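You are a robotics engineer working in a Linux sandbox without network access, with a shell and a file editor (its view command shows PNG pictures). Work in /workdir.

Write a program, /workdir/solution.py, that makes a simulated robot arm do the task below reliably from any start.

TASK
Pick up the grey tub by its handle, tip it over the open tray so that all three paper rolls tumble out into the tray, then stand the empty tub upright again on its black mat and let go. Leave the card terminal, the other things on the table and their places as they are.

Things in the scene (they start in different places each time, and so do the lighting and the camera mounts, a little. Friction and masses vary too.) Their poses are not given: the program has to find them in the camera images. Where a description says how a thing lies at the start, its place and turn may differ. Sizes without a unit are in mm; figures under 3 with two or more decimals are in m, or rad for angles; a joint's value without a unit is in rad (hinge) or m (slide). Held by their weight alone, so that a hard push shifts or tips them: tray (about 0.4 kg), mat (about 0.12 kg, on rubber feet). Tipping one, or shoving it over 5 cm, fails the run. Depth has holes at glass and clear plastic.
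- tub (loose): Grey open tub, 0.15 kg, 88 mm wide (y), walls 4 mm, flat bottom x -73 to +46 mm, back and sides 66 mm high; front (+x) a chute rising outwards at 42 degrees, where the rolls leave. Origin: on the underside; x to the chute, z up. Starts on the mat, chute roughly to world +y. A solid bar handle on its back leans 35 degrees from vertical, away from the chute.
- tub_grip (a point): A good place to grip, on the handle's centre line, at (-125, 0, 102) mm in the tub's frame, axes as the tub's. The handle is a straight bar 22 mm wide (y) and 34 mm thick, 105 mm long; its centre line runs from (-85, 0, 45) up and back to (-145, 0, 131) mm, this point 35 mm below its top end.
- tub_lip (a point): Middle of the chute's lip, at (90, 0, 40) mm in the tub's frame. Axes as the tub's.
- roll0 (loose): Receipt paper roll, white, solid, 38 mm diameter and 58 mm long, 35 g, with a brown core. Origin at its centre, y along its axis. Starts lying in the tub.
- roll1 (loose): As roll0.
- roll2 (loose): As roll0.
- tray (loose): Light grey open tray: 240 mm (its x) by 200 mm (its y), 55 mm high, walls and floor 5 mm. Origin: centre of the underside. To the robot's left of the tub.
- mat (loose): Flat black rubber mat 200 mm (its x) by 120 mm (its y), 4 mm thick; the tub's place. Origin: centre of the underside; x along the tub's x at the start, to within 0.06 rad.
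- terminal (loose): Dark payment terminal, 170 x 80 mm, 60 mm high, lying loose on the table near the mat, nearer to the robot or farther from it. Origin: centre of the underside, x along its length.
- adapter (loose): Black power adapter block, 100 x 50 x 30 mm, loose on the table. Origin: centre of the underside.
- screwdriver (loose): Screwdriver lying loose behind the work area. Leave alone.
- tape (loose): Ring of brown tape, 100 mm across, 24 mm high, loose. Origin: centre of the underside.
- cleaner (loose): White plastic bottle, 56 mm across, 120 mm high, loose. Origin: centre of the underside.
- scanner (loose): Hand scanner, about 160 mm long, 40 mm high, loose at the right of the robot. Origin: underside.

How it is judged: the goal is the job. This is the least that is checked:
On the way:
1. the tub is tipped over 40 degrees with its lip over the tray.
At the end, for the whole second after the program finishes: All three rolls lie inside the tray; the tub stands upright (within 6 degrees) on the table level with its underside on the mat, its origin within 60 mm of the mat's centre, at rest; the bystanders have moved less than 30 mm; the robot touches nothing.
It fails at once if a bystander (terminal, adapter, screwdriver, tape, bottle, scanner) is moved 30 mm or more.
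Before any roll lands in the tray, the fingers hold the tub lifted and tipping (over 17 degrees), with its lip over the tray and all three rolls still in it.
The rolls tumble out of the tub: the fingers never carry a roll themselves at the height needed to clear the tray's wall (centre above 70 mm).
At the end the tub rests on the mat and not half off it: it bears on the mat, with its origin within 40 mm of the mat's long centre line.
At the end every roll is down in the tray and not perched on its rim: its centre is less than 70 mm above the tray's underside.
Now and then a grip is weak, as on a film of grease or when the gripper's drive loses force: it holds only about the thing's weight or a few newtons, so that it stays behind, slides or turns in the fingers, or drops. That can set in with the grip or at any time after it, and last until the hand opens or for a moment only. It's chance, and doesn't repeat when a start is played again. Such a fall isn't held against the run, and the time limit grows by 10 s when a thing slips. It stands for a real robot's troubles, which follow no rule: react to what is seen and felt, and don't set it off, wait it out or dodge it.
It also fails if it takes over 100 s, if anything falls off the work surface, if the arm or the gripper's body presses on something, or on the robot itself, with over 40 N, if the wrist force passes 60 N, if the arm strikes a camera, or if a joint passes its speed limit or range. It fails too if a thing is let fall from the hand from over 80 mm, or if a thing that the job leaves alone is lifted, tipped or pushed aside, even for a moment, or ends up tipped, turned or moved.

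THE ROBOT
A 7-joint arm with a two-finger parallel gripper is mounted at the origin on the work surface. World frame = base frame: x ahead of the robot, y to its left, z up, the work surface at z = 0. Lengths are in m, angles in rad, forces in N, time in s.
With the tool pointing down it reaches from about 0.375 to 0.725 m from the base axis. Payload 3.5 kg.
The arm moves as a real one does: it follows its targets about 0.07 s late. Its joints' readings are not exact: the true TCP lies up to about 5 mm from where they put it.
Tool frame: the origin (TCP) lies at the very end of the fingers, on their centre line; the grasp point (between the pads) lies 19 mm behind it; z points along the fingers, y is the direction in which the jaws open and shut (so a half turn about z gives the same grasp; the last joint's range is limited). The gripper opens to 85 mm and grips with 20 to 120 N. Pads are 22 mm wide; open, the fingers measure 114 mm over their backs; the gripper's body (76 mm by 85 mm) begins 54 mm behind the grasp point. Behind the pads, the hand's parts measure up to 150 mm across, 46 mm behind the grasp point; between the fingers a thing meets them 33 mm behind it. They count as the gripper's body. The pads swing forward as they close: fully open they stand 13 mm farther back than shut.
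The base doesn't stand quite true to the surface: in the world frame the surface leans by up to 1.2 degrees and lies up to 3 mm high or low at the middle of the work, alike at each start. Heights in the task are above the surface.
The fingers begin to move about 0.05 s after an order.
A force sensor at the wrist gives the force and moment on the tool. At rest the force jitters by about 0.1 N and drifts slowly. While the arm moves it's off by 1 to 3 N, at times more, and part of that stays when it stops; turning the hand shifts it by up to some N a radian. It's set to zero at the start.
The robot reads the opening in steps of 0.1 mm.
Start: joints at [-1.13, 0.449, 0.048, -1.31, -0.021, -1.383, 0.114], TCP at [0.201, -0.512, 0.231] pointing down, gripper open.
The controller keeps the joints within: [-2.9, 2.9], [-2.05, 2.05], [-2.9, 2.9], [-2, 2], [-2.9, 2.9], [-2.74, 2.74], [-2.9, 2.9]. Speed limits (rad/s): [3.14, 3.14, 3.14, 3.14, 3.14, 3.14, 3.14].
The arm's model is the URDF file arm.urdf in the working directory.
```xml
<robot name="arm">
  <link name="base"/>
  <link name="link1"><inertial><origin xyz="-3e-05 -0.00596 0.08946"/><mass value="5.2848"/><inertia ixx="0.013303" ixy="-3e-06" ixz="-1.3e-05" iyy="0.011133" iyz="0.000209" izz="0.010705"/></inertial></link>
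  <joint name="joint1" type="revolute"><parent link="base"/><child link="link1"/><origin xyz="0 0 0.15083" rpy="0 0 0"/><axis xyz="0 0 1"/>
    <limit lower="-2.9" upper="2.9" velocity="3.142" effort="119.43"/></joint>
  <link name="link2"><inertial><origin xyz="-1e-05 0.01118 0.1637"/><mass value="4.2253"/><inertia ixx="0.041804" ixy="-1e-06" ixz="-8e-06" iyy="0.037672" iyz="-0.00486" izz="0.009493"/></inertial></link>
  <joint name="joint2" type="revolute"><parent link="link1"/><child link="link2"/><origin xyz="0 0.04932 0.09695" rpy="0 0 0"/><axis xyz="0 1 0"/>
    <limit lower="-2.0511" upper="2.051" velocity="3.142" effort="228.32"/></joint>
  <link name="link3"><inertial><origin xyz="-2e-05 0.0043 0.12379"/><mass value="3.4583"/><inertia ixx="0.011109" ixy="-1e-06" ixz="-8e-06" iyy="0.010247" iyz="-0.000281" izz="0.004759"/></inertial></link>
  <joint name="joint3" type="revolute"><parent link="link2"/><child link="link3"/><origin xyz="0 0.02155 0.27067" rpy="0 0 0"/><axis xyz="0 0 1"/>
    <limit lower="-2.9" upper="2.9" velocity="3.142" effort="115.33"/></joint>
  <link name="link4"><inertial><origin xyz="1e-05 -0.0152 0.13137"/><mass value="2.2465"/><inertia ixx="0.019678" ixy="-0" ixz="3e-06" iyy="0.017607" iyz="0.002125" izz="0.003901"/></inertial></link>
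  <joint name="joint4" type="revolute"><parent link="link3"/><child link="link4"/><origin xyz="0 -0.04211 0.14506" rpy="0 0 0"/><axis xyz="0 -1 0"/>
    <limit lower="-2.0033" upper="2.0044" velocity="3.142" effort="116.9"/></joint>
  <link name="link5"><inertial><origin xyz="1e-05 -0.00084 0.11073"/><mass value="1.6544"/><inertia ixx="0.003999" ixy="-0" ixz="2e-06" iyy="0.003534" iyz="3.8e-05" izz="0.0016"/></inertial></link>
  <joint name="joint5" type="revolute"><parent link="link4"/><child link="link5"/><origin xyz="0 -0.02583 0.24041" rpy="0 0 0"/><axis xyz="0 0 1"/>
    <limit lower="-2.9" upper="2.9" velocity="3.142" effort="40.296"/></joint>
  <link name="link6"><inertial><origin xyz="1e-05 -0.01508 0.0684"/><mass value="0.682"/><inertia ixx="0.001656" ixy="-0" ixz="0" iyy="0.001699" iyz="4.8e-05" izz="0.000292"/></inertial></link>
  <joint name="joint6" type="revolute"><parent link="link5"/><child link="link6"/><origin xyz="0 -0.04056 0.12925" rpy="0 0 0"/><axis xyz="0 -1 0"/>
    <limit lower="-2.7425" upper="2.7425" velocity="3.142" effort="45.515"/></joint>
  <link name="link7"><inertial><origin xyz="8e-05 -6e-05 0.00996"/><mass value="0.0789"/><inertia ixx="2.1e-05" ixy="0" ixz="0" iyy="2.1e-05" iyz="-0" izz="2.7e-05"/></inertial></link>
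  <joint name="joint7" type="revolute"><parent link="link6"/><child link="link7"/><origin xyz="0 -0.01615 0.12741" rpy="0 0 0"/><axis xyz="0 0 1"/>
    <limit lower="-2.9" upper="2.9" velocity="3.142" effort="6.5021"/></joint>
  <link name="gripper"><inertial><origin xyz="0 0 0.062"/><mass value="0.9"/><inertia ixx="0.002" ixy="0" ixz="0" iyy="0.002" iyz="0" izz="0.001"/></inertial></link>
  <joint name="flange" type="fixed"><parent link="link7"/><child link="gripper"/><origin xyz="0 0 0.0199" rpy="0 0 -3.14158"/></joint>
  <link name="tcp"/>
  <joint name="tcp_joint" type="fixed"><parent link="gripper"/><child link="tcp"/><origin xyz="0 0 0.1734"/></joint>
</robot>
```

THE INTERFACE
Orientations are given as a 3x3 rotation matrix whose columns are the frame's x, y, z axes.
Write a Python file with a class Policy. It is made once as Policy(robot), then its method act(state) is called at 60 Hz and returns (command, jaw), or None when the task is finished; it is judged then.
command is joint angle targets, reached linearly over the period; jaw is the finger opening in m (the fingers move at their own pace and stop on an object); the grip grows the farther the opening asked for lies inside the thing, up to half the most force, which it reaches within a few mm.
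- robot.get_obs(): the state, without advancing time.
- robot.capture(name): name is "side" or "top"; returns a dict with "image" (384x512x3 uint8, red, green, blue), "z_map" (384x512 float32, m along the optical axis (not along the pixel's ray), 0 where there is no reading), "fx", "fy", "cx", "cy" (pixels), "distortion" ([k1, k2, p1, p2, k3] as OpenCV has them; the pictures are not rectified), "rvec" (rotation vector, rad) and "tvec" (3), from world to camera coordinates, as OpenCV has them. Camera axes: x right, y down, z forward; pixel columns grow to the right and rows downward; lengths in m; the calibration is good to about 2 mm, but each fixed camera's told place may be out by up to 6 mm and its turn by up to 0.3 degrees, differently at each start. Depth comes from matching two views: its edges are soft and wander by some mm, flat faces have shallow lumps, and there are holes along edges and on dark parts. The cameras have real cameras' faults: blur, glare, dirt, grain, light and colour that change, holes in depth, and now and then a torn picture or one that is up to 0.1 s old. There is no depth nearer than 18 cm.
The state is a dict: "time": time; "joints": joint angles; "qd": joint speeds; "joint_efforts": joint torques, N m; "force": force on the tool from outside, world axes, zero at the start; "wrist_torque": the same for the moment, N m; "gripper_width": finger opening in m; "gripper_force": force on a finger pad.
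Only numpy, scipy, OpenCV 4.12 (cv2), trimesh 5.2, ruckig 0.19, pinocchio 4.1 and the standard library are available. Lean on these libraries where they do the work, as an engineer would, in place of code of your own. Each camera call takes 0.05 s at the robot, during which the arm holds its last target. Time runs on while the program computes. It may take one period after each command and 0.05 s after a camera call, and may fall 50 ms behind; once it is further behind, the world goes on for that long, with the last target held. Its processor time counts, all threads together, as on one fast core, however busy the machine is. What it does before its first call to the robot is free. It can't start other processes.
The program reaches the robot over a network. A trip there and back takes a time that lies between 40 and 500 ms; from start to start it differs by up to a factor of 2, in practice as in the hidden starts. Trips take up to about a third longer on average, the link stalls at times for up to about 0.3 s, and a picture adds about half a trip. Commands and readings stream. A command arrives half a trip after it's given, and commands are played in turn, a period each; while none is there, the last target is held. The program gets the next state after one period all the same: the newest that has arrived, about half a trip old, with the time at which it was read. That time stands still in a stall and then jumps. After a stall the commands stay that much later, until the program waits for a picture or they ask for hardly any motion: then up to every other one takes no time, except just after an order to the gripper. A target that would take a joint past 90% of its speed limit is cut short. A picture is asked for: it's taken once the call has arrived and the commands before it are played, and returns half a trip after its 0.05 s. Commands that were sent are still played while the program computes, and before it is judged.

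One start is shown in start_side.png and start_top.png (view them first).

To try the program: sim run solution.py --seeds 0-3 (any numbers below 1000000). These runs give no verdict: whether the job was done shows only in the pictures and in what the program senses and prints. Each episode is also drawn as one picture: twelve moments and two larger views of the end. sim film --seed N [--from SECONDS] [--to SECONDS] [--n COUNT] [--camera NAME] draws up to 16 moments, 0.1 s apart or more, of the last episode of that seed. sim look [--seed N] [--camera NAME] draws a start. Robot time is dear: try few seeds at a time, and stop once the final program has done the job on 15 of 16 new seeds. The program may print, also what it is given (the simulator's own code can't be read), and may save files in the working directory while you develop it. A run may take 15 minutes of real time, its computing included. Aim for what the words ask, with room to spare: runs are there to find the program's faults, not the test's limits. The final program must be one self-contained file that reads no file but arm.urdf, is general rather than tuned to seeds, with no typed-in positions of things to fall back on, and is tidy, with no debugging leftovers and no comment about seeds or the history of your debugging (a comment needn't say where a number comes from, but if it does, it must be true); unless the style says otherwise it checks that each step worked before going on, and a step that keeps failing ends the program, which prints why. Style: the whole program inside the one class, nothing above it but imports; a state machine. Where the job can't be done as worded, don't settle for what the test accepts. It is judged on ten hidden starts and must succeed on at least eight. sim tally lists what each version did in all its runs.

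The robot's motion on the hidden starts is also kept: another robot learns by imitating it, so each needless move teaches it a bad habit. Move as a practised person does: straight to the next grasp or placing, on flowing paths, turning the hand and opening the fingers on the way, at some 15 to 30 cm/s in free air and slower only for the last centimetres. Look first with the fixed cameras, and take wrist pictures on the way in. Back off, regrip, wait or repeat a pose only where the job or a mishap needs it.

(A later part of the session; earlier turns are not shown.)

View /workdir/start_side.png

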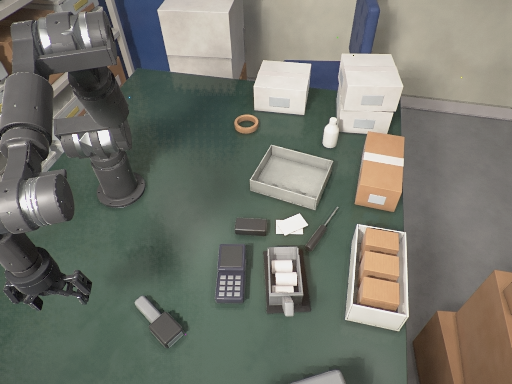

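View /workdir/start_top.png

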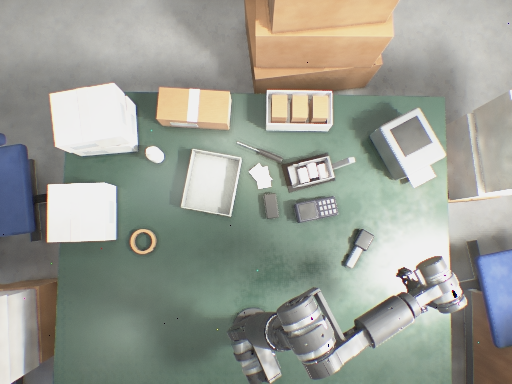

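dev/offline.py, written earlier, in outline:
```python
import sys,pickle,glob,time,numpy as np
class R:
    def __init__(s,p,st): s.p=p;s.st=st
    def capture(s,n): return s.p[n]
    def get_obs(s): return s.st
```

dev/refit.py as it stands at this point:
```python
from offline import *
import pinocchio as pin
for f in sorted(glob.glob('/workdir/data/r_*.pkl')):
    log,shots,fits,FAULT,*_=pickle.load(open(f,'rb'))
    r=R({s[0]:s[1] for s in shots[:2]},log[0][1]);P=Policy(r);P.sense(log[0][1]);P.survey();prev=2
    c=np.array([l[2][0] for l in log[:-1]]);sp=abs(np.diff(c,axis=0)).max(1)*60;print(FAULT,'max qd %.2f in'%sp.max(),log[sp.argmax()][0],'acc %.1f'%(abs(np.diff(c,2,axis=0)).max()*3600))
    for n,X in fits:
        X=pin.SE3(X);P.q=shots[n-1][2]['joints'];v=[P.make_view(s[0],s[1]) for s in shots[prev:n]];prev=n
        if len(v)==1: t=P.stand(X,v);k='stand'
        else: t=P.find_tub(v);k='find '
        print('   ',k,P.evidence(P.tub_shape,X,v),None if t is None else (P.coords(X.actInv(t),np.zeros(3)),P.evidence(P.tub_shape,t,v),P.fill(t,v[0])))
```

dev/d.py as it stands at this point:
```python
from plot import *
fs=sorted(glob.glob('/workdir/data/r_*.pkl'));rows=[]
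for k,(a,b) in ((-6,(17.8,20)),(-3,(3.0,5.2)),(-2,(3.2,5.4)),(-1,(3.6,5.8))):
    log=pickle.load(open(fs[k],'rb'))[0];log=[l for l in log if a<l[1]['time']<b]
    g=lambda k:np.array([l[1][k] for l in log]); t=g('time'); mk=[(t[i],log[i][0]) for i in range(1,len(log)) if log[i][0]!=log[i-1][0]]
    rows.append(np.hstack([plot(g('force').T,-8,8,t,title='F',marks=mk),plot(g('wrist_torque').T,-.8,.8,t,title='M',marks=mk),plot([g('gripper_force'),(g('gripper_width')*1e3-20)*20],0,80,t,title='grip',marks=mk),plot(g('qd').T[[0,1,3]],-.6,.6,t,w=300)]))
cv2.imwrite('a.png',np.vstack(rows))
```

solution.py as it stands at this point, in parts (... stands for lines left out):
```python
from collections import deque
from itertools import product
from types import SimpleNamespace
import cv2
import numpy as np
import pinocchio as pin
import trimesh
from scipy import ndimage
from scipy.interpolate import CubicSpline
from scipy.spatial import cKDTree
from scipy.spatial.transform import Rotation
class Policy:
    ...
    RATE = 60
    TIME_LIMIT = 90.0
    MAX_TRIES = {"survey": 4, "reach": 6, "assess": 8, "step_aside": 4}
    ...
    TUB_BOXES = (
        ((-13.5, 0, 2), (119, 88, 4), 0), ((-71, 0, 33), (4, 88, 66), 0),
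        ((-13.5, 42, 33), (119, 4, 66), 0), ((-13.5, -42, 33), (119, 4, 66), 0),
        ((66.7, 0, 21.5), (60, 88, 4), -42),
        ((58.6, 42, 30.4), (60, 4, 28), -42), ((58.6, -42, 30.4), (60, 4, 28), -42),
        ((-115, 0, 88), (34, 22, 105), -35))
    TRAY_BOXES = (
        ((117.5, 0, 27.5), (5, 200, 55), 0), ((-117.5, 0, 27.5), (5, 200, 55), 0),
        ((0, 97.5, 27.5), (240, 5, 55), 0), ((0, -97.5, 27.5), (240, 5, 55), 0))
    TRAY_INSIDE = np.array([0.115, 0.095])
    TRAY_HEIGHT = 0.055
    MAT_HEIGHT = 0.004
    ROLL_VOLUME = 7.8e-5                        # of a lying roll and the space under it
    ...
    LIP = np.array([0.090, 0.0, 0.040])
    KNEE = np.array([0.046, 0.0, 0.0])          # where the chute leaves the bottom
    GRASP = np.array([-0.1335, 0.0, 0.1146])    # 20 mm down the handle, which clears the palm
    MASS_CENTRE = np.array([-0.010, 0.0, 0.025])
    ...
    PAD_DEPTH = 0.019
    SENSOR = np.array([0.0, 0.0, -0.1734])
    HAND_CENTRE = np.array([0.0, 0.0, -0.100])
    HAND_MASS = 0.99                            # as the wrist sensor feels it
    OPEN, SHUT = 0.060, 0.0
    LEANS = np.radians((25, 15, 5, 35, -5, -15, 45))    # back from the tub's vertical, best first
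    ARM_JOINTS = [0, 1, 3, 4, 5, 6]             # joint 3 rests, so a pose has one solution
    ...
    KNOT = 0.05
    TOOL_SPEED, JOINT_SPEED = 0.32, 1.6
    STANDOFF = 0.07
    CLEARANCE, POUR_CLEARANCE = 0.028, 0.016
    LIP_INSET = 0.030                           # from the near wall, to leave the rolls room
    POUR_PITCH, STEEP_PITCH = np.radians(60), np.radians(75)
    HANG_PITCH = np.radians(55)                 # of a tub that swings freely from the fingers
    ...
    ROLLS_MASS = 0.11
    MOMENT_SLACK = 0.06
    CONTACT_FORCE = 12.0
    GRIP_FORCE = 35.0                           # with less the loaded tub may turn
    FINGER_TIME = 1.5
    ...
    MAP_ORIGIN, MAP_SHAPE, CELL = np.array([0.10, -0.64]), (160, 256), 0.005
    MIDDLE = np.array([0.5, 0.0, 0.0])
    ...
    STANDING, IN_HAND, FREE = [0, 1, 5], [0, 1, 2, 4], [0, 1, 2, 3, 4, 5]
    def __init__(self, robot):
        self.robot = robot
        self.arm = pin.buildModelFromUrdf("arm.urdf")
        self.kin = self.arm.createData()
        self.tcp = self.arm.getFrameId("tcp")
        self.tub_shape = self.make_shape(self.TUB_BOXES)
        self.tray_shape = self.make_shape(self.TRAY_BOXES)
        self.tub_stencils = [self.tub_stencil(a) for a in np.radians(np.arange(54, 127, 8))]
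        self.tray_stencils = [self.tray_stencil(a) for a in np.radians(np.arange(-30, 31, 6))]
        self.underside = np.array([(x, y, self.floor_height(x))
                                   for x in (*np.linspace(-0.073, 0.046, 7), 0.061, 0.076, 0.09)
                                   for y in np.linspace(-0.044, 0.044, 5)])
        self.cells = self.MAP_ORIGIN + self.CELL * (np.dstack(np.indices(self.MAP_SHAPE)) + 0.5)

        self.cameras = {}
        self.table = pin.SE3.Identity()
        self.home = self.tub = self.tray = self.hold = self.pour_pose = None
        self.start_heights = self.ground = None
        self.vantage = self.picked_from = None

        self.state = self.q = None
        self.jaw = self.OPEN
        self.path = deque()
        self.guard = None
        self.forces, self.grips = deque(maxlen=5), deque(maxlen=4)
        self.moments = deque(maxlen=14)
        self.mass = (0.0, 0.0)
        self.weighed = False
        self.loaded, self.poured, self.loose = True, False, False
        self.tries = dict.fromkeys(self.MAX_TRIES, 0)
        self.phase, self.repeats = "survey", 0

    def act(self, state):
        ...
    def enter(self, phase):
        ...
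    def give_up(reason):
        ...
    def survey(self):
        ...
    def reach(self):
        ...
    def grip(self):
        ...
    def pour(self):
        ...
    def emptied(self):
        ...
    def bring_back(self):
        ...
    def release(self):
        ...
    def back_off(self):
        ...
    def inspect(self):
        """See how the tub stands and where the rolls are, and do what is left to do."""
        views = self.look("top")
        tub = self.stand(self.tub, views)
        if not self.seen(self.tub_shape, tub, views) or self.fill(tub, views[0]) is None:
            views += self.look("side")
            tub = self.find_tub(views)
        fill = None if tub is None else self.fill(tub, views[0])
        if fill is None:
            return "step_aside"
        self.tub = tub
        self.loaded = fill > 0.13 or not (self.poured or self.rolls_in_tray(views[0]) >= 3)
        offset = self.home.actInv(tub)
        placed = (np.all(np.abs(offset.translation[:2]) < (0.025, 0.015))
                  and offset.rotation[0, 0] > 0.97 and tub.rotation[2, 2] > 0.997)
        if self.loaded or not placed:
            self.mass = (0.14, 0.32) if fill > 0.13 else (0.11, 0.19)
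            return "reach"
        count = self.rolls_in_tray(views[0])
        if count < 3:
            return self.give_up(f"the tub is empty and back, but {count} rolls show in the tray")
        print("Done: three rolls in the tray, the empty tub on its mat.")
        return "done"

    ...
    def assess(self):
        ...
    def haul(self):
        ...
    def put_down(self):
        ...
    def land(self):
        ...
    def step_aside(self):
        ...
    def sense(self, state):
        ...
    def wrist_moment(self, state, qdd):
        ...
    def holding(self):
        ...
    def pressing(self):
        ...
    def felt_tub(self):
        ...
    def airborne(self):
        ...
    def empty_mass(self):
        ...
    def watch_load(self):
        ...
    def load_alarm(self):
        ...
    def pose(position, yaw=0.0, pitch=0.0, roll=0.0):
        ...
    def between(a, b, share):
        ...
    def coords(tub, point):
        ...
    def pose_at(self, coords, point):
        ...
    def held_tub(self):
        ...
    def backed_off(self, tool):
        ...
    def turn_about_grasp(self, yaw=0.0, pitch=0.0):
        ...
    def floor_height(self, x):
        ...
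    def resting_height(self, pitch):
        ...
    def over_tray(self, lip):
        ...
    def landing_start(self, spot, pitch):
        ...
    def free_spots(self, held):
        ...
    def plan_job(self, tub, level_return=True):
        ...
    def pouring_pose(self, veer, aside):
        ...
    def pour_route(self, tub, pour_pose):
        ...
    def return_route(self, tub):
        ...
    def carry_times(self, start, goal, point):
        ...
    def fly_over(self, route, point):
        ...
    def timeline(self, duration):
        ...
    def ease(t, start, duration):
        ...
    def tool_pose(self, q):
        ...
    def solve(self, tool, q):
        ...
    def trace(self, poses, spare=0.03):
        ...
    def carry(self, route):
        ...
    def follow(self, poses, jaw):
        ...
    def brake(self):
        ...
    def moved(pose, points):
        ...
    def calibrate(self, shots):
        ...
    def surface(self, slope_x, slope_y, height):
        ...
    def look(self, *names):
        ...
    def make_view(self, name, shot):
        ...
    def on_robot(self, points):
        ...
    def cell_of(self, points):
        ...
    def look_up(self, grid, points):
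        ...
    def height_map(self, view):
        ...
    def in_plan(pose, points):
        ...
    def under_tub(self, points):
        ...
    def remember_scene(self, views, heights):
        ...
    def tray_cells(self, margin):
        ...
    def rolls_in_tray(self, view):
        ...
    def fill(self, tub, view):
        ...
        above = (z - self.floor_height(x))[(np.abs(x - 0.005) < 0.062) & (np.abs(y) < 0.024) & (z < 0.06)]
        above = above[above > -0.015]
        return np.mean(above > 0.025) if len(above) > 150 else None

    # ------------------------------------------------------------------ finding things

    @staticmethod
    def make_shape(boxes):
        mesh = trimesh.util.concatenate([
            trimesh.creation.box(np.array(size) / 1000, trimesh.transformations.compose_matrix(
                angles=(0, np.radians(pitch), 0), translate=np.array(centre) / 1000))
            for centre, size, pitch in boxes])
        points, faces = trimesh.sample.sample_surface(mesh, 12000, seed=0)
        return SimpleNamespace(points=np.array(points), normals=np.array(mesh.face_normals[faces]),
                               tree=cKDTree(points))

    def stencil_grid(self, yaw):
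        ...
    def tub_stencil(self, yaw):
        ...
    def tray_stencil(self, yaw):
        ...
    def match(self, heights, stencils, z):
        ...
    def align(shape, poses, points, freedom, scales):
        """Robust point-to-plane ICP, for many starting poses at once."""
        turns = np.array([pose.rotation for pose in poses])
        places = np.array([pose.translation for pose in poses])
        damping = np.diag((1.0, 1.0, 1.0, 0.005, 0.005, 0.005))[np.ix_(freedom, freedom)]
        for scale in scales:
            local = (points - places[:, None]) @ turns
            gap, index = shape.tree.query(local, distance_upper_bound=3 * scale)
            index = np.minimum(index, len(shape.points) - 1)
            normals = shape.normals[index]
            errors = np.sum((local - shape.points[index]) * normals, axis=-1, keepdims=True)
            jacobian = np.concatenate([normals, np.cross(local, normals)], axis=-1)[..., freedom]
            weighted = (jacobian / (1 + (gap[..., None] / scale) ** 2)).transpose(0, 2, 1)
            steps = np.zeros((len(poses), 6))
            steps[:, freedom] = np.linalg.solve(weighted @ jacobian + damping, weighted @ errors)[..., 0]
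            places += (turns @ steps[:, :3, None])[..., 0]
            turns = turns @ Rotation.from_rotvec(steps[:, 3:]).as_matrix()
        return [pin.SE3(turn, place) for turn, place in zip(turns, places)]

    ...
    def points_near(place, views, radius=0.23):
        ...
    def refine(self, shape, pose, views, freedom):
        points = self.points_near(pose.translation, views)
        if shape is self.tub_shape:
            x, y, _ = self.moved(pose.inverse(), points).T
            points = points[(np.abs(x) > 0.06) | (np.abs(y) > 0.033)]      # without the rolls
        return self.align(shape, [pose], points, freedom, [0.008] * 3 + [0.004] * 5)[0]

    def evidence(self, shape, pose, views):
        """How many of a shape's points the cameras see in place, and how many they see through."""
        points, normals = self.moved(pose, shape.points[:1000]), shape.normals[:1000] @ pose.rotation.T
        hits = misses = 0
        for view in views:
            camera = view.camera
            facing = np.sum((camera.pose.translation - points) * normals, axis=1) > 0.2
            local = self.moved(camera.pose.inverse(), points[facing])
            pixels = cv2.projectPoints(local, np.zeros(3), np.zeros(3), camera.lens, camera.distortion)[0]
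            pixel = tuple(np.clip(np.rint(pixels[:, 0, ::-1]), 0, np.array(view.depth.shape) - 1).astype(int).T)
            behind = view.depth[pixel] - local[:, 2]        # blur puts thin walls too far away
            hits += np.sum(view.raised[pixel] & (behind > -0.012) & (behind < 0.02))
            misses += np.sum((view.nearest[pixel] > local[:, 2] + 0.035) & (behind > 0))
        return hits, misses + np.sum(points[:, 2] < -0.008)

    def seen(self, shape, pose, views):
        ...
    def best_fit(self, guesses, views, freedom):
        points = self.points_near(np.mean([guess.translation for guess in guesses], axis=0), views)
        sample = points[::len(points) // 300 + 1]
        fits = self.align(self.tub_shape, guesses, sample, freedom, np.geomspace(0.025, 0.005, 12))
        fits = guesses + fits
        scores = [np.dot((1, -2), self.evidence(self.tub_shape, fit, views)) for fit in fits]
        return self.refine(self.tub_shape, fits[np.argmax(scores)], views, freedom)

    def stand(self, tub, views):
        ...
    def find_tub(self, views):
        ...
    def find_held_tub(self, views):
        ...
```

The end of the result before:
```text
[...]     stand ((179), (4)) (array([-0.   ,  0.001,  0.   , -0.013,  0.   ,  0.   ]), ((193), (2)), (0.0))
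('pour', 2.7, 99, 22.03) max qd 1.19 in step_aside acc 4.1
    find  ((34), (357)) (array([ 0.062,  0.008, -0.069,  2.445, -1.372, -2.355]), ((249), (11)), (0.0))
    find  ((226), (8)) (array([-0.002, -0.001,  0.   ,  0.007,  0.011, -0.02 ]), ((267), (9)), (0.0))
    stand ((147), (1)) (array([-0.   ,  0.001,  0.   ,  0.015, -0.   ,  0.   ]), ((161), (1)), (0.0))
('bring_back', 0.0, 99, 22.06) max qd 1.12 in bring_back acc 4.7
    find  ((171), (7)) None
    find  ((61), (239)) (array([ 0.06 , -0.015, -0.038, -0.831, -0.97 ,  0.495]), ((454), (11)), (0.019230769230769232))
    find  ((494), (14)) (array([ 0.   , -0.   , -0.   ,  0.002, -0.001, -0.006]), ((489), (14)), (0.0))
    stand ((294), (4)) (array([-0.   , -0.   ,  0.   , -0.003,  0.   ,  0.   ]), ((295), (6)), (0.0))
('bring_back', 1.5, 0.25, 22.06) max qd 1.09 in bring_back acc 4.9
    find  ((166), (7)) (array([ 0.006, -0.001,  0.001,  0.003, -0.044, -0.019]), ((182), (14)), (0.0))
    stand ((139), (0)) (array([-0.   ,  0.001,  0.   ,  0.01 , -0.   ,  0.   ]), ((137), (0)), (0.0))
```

```bash
cd /workdir; cat > dev/one.py <<'E'
from offline import *
import pinocchio as pin,cv2
fs=sorted(glob.glob('/workdir/data/r_*.pkl'));o=[]
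for k in(-4,-7):
    log,shots,fits,FAULT,*_=pickle.load(open(fs[k],'rb'))
    r=R({s[0]:s[1] for s in shots[:2]},log[0][1]);P=Policy(r);P.sense(log[0][1]);P.survey()
    n,X=fits[1];X=pin.SE3(X);s=shots[n-1];P.q=s[2]['joints'];v=[P.make_view(s[0],s[1])]
    for y in range(-18,19,6):
        g=X*P.turn_about_grasp(yaw=np.radians(y));t=P.refine(P.tub_shape,g,v,P.STANDING);print(y,P.evidence(P.tub_shape,g,v),P.coords(X.actInv(t),P.GRASP),P.evidence(P.tub_shape,t,v))
    h=cv2.applyColorMap(np.clip((v[0].points[...,2]+.02)/.17*255,0,255).astype(np.uint8),cv2.COLORMAP_TURBO);h[~v[0].raised]//=3
    o.append(np.hstack([cv2.resize(x[110:210,220:340],None,fx=5,fy=5,interpolation=0) for x in(h,s[1]['image'][...,::-1])]))
cv2.imwrite('dev/a.png',np.vstack(o))
E
OMP_NUM_THREADS=1 python3 dev/one.py | sed 's/np.int64//g'
```

View /workdir/dev/a.png

```text
-18 ((11), (51)) [-0.134  0.002  0.115 -0.235  0.     0.   ] ((22), (44))
-12 ((26), (44)) [-0.134  0.001  0.115 -0.136  0.     0.   ] ((35), (42))
-6 ((34), (12)) [-0.133 -0.001  0.115 -0.043  0.     0.   ] ((45), (13))
0 ((50), (12)) [-0.134  0.     0.115  0.018 -0.     0.   ] ((54), (9))
6 ((56), (10)) [-0.132 -0.007  0.115  0.186 -0.     0.   ] ((52), (5))
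12 ((50), (9)) [-0.132 -0.007  0.115  0.227 -0.     0.   ] ((55), (3))
18 ((37), (21)) [-0.131 -0.01   0.115  0.32  -0.     0.   ] ((39), (13))
-18 ((14), (42)) [-0.128  0.008  0.115 -0.306  0.     0.   ] ((21), (41))
-12 ((26), (45)) [-0.13   0.007  0.115 -0.206  0.     0.   ] ((32), (49))
-6 ((40), (40)) [-0.131 -0.     0.115 -0.062  0.     0.   ] ((47), (37))
0 ((71), (18)) [-0.131 -0.002  0.115  0.028 -0.     0.   ] ((77), (17))
6 ((76), (17)) [-0.131  0.006  0.115  0.036 -0.     0.   ] ((97), (9))
12 ((81), (14)) [-0.131  0.009  0.115  0.112 -0.     0.   ] ((87), (17))
18 ((17), (19)) [-0.13   0.004  0.115  0.236 -0.     0.   ] ((78), (18))
```

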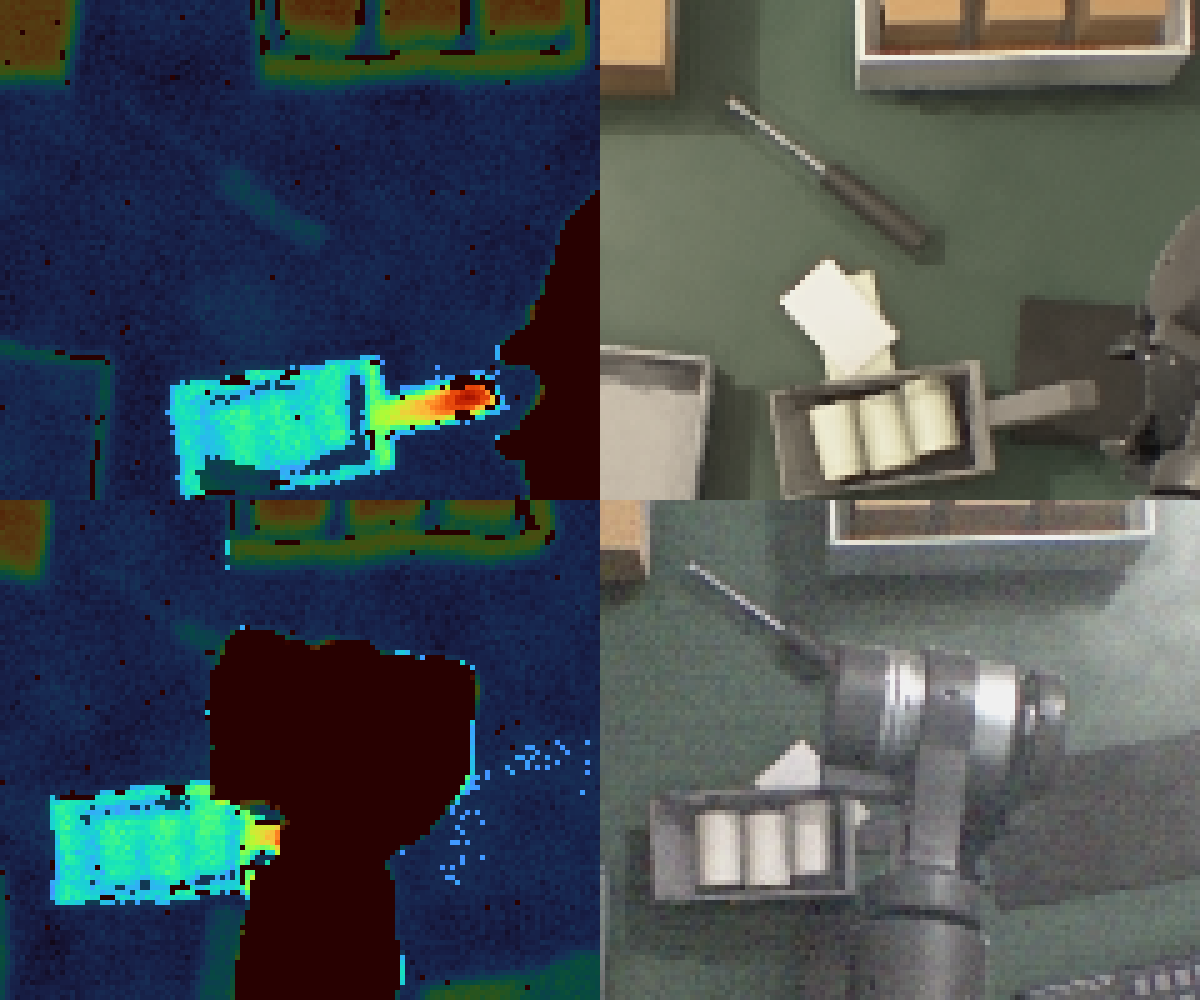

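```bash
cd /workdir; python3 - <<'E'
s=open('solution.py').read()
def sub(a,b,new):
    global s
    i=s.index(a);j=s.index(b,i);s=s[:i]+new+s[j:]
def rep(a,b,n=1):
    global s
    assert s.count(a)==n,(a,s.count(a)); s=s.replace(a,b)
rep("self.make_shape(self.TUB_BOXES)","self.make_shape(self.TUB_BOXES, hollow=(0.062, 0.033, 0.022))")
rep("self.make_shape(self.TRAY_BOXES)","self.make_shape(self.TRAY_BOXES, hollow=(0.1, 0.08, 0.03))")
rep('''    def make_shape(boxes):
''','''    def make_shape(boxes, hollow):
        """Points on a thing's surface, and the half size of the hollow where its contents lie."""
''')
rep("tree=cKDTree(points))","tree=cKDTree(points), hollow=np.array(hollow))")
rep('''            index = np.minimum(index, len(shape.points) - 1)
''','''            gap[np.all(np.abs(local - (0, 0, 0.035)) < shape.hollow, axis=-1)] = np.inf
            index = np.minimum(index, len(shape.points) - 1)
''')
sub("        points = self.points_near(pose.translation, views)\n","    def evidence",'''        points = self.points_near(pose.translation, views)
        return self.align(shape, [pose], points, freedom, [0.008] * 5 + [0.004] * 7)[0]

''')
rep('''        fits = guesses + fits
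        scores = [np.dot((1, -2), self.evidence(self.tub_shape, fit, views)) for fit in fits]
        return self.refine(self.tub_shape, fits[np.argmax(scores)], views, freedom)
''','''
        def score(fit):
            return np.dot((1, -2), self.evidence(self.tub_shape, fit, views))

        best = sorted(guesses + fits, key=score)[-3:]
        return max((self.refine(self.tub_shape, fit, views, freedom) for fit in best), key=score)
''')
sub('''        views = self.look("top")
''','''        fill = None if tub is None''','''        views = self.look("top", "side") if self.tries["assess"] or self.loaded else self.look("top")
        tub = self.stand(self.tub, views)
        if not self.seen(self.tub_shape, tub, views):
            tub = self.find_tub(views)
''')
open('solution.py','w').write(s)
E
OMP_NUM_THREADS=1 python3 dev/one.py | sed 's/np.int64//g'; OMP_NUM_THREADS=1 python3 dev/refit.py | sed 's/np.int64//g;s/np.float64//g' | tail -38;  OMP_NUM_THREADS=1 python3 dev/offline.py 2>&1 | sed 's/np.int64//g' | grep -v Done | sed 's/\] \[[ 0-9]* [ 0-9]*\] .*fill/] fill/' | cut -c1-150
```

```text
-18 ((11), (51)) [-0.135  0.002  0.115 -0.148  0.     0.   ] ((32), (41))
-12 ((25), (44)) [-0.134  0.001  0.115 -0.071  0.     0.   ] ((39), (13))
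-6 ((34), (12)) [-0.134  0.001  0.115  0.003 -0.     0.   ] ((52), (10))
0 ((50), (12)) [-0.134 -0.003  0.115  0.088 -0.     0.   ] ((60), (10))
6 ((56), (10)) [-0.132 -0.008  0.115  0.208 -0.     0.   ] ((51), (2))
12 ((50), (9)) [-0.132 -0.008  0.115  0.217 -0.     0.   ] ((52), (1))
18 ((37), (22)) [-0.131 -0.009  0.115  0.243 -0.     0.   ] ((57), (4))
-18 ((12), (45)) [-0.126  0.012  0.115 -0.266  0.     0.   ] ((34), (52))
-12 ((23), (45)) [-0.129  0.005  0.115 -0.135  0.     0.   ] ((48), (40))
-6 ((42), (40)) [-0.128 -0.     0.115 -0.001  0.     0.   ] ((74), (21))
0 ((71), (18)) [-0.13  -0.003  0.115  0.04  -0.     0.   ] ((76), (14))
6 ((73), (16)) [-0.13  -0.004  0.115  0.06  -0.     0.   ] ((95), (10))
12 ((88), (15)) [-0.128  0.006  0.115  0.06  -0.     0.   ] ((81), (18))
18 ((21), (19)) [-0.126  0.002  0.115  0.206 -0.     0.   ] ((86), (22))
    find  ((87), (71)) (array([-0.023,  0.026,  0.012, -0.23 ,  0.081,  0.03 ]), ((251), (27)), (0.256198347107438))
    find  ((473), (2)) (array([-0.002,  0.   ,  0.   ,  0.002, -0.   ,  0.   ]), ((470), (2)), (0.7681940700808625))
    stand ((126), (1)) (array([-0.001,  0.001,  0.   ,  0.001, -0.   ,  0.   ]), ((132), (1)), (0.0))
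('pour', 1.2, 99, 22.3) max qd 0.98 in pour acc 4.0
    find  ((158), (0)) (array([ 0.002,  0.002, -0.001, -0.046, -0.004,  0.015]), ((174), (1)), None)
    stand ((42), (6)) (array([-0.004,  0.003, -0.004,  0.018, -0.   ,  0.   ]), ((50), (9)), (0.7198879551820728))
('pour', 0.1, 99, 22.15) max qd 0.88 in bring_back acc 3.9
    find  ((100), (2)) (array([ 0.007,  0.001, -0.002,  0.022, -0.061, -0.001]), ((102), (5)), (0.7810650887573964))
    stand ((105), (2)) (array([ 0.001,  0.   ,  0.   ,  0.009, -0.   ,  0.   ]), ((107), (3)), (0.7638888888888888))
    stand ((135), (2)) (array([-0.   ,  0.   ,  0.   ,  0.003, -0.   ,  0.   ]), ((129), (1)), (0.0))
('pour', 1.2, 99, 22.15) max qd 1.09 in bring_back acc 4.0
    find  ((168), (1)) (array([ 0.001, -0.   , -0.   , -0.012, -0.018, -0.022]), ((167), (0)), None)
    stand ((71), (18)) (array([ 0.011,  0.005, -0.004,  0.071, -0.   ,  0.   ]), ((75), (2)), (0.8501440922190202))
    stand ((153), (0)) (array([-0.001,  0.001,  0.   , -0.03 ,  0.   ,  0.   ]), ((159), (0)), (0.0))
('pour', 2.8, 99, 22.15) max qd 1.30 in step_aside acc 9.6
    find  ((0), (702)) (array([ 0.088, -0.005, -0.117,  0.008, -1.043, -0.007]), ((318), (6)), (0.709480122324159))
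    find  ((351), (7)) (array([-0.002, -0.001, -0.004, -0.007,  0.   ,  0.   ]), ((355), (0)), (0.7343283582089553))
    stand ((194), (5)) (array([ 0.   ,  0.002,  0.   ,  0.001, -0.   ,  0.   ]), ((200), (2)), (0.0))
('bring_back', 1.5, 99, 22.15) max qd 0.97 in step_aside acc 5.7
    find  ((31), (115)) (array([ 0.119, -0.023, -0.032, -0.129, -0.   ,  0.   ]), ((160), (2)), (0.0))
    find  ((233), (2)) (array([-0.002, -0.   , -0.004, -0.   ,  0.   ,  0.   ]), ((219), (1)), (0.0))
    stand ((144), (0)) (array([ 0.001,  0.   ,  0.   ,  0.013, -0.   ,  0.   ]), ((155), (0)), (0.0036496350364963502))
('pour', 1.0, 99, 22.03) max qd 1.09 in bring_back acc 4.0
    find  ((196), (1)) (array([ 0.001, -0.002,  0.002,  0.023,  0.005, -0.04 ]), ((202), (3)), (0.7941176470588235))
    stand ((50), (12)) (array([-0.001,  0.02 ,  0.   ,  0.214, -0.   ,  0.   ]), ((52), (2)), (0.8209366391184573))
    stand ((178), (4)) (array([-0.   ,  0.001,  0.   , -0.015,  0.   ,  0.   ]), ((194), (2)), (0.0))
('pour', 2.7, 99, 22.03) max qd 1.19 in step_aside acc 4.1
    find  ((33), (272)) (array([ 0.061,  0.008, -0.069,  2.394, -1.365, -2.335]), ((256), (10)), (0.0))
    find  ((220), (8)) (array([ 0.   ,  0.   ,  0.001,  0.003, -0.002, -0.007]), ((224), (8)), (0.0))
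    stand ((153), (2)) (array([-0.   ,  0.001,  0.   ,  0.02 , -0.   ,  0.   ]), ((167), (1)), (0.0))
('bring_back', 0.0, 99, 22.06) max qd 1.12 in bring_back acc 4.7
    find  ((186), (2)) (array([ 0.   ,  0.001,  0.001,  0.017, -0.002,  0.041]), ((261), (3)), (0.7341040462427746))
    find  ((57), (245)) (array([ 0.059, -0.015, -0.037, -0.847, -0.968,  0.536]), ((473), (26)), None)
    find  ((509), (11)) (array([-0.001, -0.   ,  0.002, -0.006,  0.012,  0.025]), ((517), (5)), (0.0))
    stand ((280), (1)) (array([-0.001,  0.002,  0.   , -0.002,  0.   ,  0.   ]), ((294), (6)), (0.0))
('bring_back', 1.5, 0.25, 22.06) max qd 1.09 in bring_back acc 4.9
    find  ((179), (9)) (array([ 0.002,  0.001,  0.001,  0.006, -0.012,  0.015]), ((251), (10)), (0.0))
    stand ((130), (0)) (array([-0.002,  0.001,  0.   ,  0.008, -0.   ,  0.   ]), ((137), (0)), (0.0))
[ 0.461 -0.313  1.689] [ 0.615  0.144 -0.168] fill 0.83 lean 15 veer 0 emptied release [2.  3.8 3.1] cpu 0.38 0.02 0.01
[ 0.579 -0.292  1.464] [0.476 0.13  0.264] fill 0.80 lean 5 veer -0 emptied release [2.3 3.6 2.9] cpu 0.40 0.02 0.01
[ 0.621 -0.294  1.332] [0.413 0.27  0.041] fill 0.85 lean -5 veer -0 emptied release [2.4 4.3 3.5] cpu 0.27 0.02 0.01
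[ 0.541 -0.315  1.556] [ 0.564  0.246 -0.233] fill 0.74 lean 5 veer -0 emptied release [2.2 4.1 3.4] cpu 0.29 0.01 0.01
[ 0.445 -0.216  1.248] [ 0.45   0.337 -0.122] fill 0.80 lean 25 veer 0 emptied release [1.9 4.1 3.3] cpu 0.31 0.02 0.01
[ 0.645 -0.209  1.407] [ 0.596  0.234 -0.257] fill 0.81 lean 5 veer -0 emptied release [2.6 3.8 3. ] cpu 0.34 0.02 0.01
[ 0.409 -0.134  1.407] [ 0.416  0.24  -0.082] fill 0.76 lean 25 veer -0 emptied release [2.  3.5 2.7] cpu 0.35 0.01 0.01
[ 0.394 -0.333  1.503] [ 0.562  0.228 -0.24 ] fill 0.79 lean 25 veer -0 emptied release [1.7 4.2 3.5] cpu 0.26 0.01 0.01
[ 0.453 -0.285  1.458] [0.512 0.26  0.17 ] fill 0.85 lean 25 veer -0 emptied release [1.9 4.1 3.3] cpu 0.24 0.01 0.01
[ 0.483 -0.238  1.771] [0.641 0.234 0.167] fill 0.79 lean 15 veer -0 emptied release [2.2 3.9 3.2] cpu 0.28 0.02 0.01
[ 0.641 -0.148  1.73 ] [ 0.568  0.205 -0.206] fill 0.77 lean -5 veer 0 emptied release [2.8 3.5 2.7] cpu 0.34 0.02 0.01
[ 0.441 -0.148  1.336] [ 0.369  0.288 -0.271] fill 0.83 lean 25 veer 12 emptied release [2.  3.7 3. ] cpu 0.32 0.05 0.01
[ 0.541 -0.315  1.556] [ 0.564  0.246 -0.233] fill 0.74 lean 5 veer -0 emptied release [2.2 4.1 3.4] cpu 0.36 0.02 0.01
     end [-0.001 -0.003  0.   ] ((171), (4)) 0.0 2.866736 (array([-0.001, -0.004,  0.   ]), ((165), (5))) 0.9 done
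[ 0.579 -0.292  1.464] [0.476 0.13  0.264] fill 0.80 lean 5 veer -0 emptied release [2.3 3.6 2.9] cpu 0.30 0.01 0.01
     end [-0.     0.005  0.   ] ((202), (0)) 0.0 3.0566032 (array([-0.001,  0.005,  0.   ]), ((255), (4))) 1.0 done
[ 0.461 -0.313  1.689] [ 0.615  0.144 -0.168] fill 0.83 lean 15 veer 0 emptied release [2.  3.8 3.1] cpu 0.32 0.02 0.01
     end [0.001 0.004 0.   ] ((115), (7)) 0.0 3.070775 (array([-0.001,  0.001,  0.007]), ((216), (19))) 0.9 done
[ 0.621 -0.294  1.332] [0.413 0.27  0.041] fill 0.85 lean -5 veer -0 emptied release [2.4 4.3 3.5] cpu 0.31 0.01 0.01
     end [0.001 0.    0.   ] ((309), (2)) 0.0 2.6499407 (array([-0.001, -0.001,  0.   ]), ((352), (0))) 1.4 done
[ 0.539 -0.211  1.789] [0.521 0.145 0.153] fill 0.76 lean 5 veer -0 emptied release [2.4 3.4 2.7] cpu 0.23 0.02 0.01
     end [-0.     0.001  0.   ] ((130), (3)) 0.0 2.8977354 (array([0.   , 0.001, 0.   ]), ((134), (4))) 1.1 done
[ 0.548 -0.224  1.655] [0.526 0.189 0.221] fill 0.75 lean 15 veer -0 emptied release [2.3 3.6 2.8] cpu 0.26 0.01 0.01
     end [-0.     0.004  0.   ] ((107), (4)) 0.0 2.9151409 (array([-0.   ,  0.004,  0.   ]), ((118), (4))) 0.9 done
[ 0.449 -0.286  1.852] [0.475 0.255 0.07 ] fill 0.79 lean 15 veer 0 emptied release [2.  4.  3.3] cpu 0.36 0.02 0.01
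     end [-0.001  0.003  0.   ] ((108), (9)) 0.0033444816053511705 2.9783301 (array([-0.001,  0.002,  0.   ]), ((107), (9))) 1.1 done
[ 0.484 -0.269  1.45 ] [ 0.531  0.328 -0.269] fill 0.84 lean 25 veer 0 emptied release [2.  4.2 3.6] cpu 0.37 0.02 0.01
     end [-0.001  0.004  0.   ] ((129), (2)) 0.0 3.0382547 (array([-0.001,  0.004,  0.   ]), ((443), (2))) 1.4 done
[ 0.568 -0.266  1.791] [ 0.489  0.314 -0.082] fill 0.79 lean -5 veer -0 emptied release [2.4 4.2 3.5] cpu 0.35 0.02 0.01
     end [-0.     0.006  0.   ] ((114), (1)) 0.0 2.655037 (array([-0.   ,  0.006,  0.   ]), ((125), (2))) 1.1 done
[ 0.543 -0.281  1.622] [ 0.537  0.222 -0.077] fill 0.81 lean 5 veer -0 emptied release [2.2 3.9 3.2] cpu 0.32 0.02 0.01
     end [-0.001  0.005  0.   ] ((130), (3)) 0.0 2.8555818 (array([0.   , 0.005, 0.   ]), ((181), (2))) 1.1 done
[ 0.458 -0.293  1.575] [ 0.602  0.162 -0.273] fill 0.81 lean 15 veer 0 emptied release [1.9 3.8 3. ] cpu 0.38 0.02 0.01
     end [ 0.003 -0.002  0.   ] ((119), (13)) 0.0 3.4729645 (array([ 0.001, -0.004,  0.   ]), ((265), (7))) 1.4 done
[ 0.359 -0.316  1.605] [ 0.579  0.195 -0.251] fill 0.82 lean 25 veer -0 emptied release [1.6 4.1 3.4] cpu 0.28 0.02 0.01
     end [-0.002  0.005  0.   ] ((136), (9)) 0.008032128514056224 3.0326235 (array([-0.   ,  0.004,  0.   ]), ((456), (8))) 1.5 done
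```

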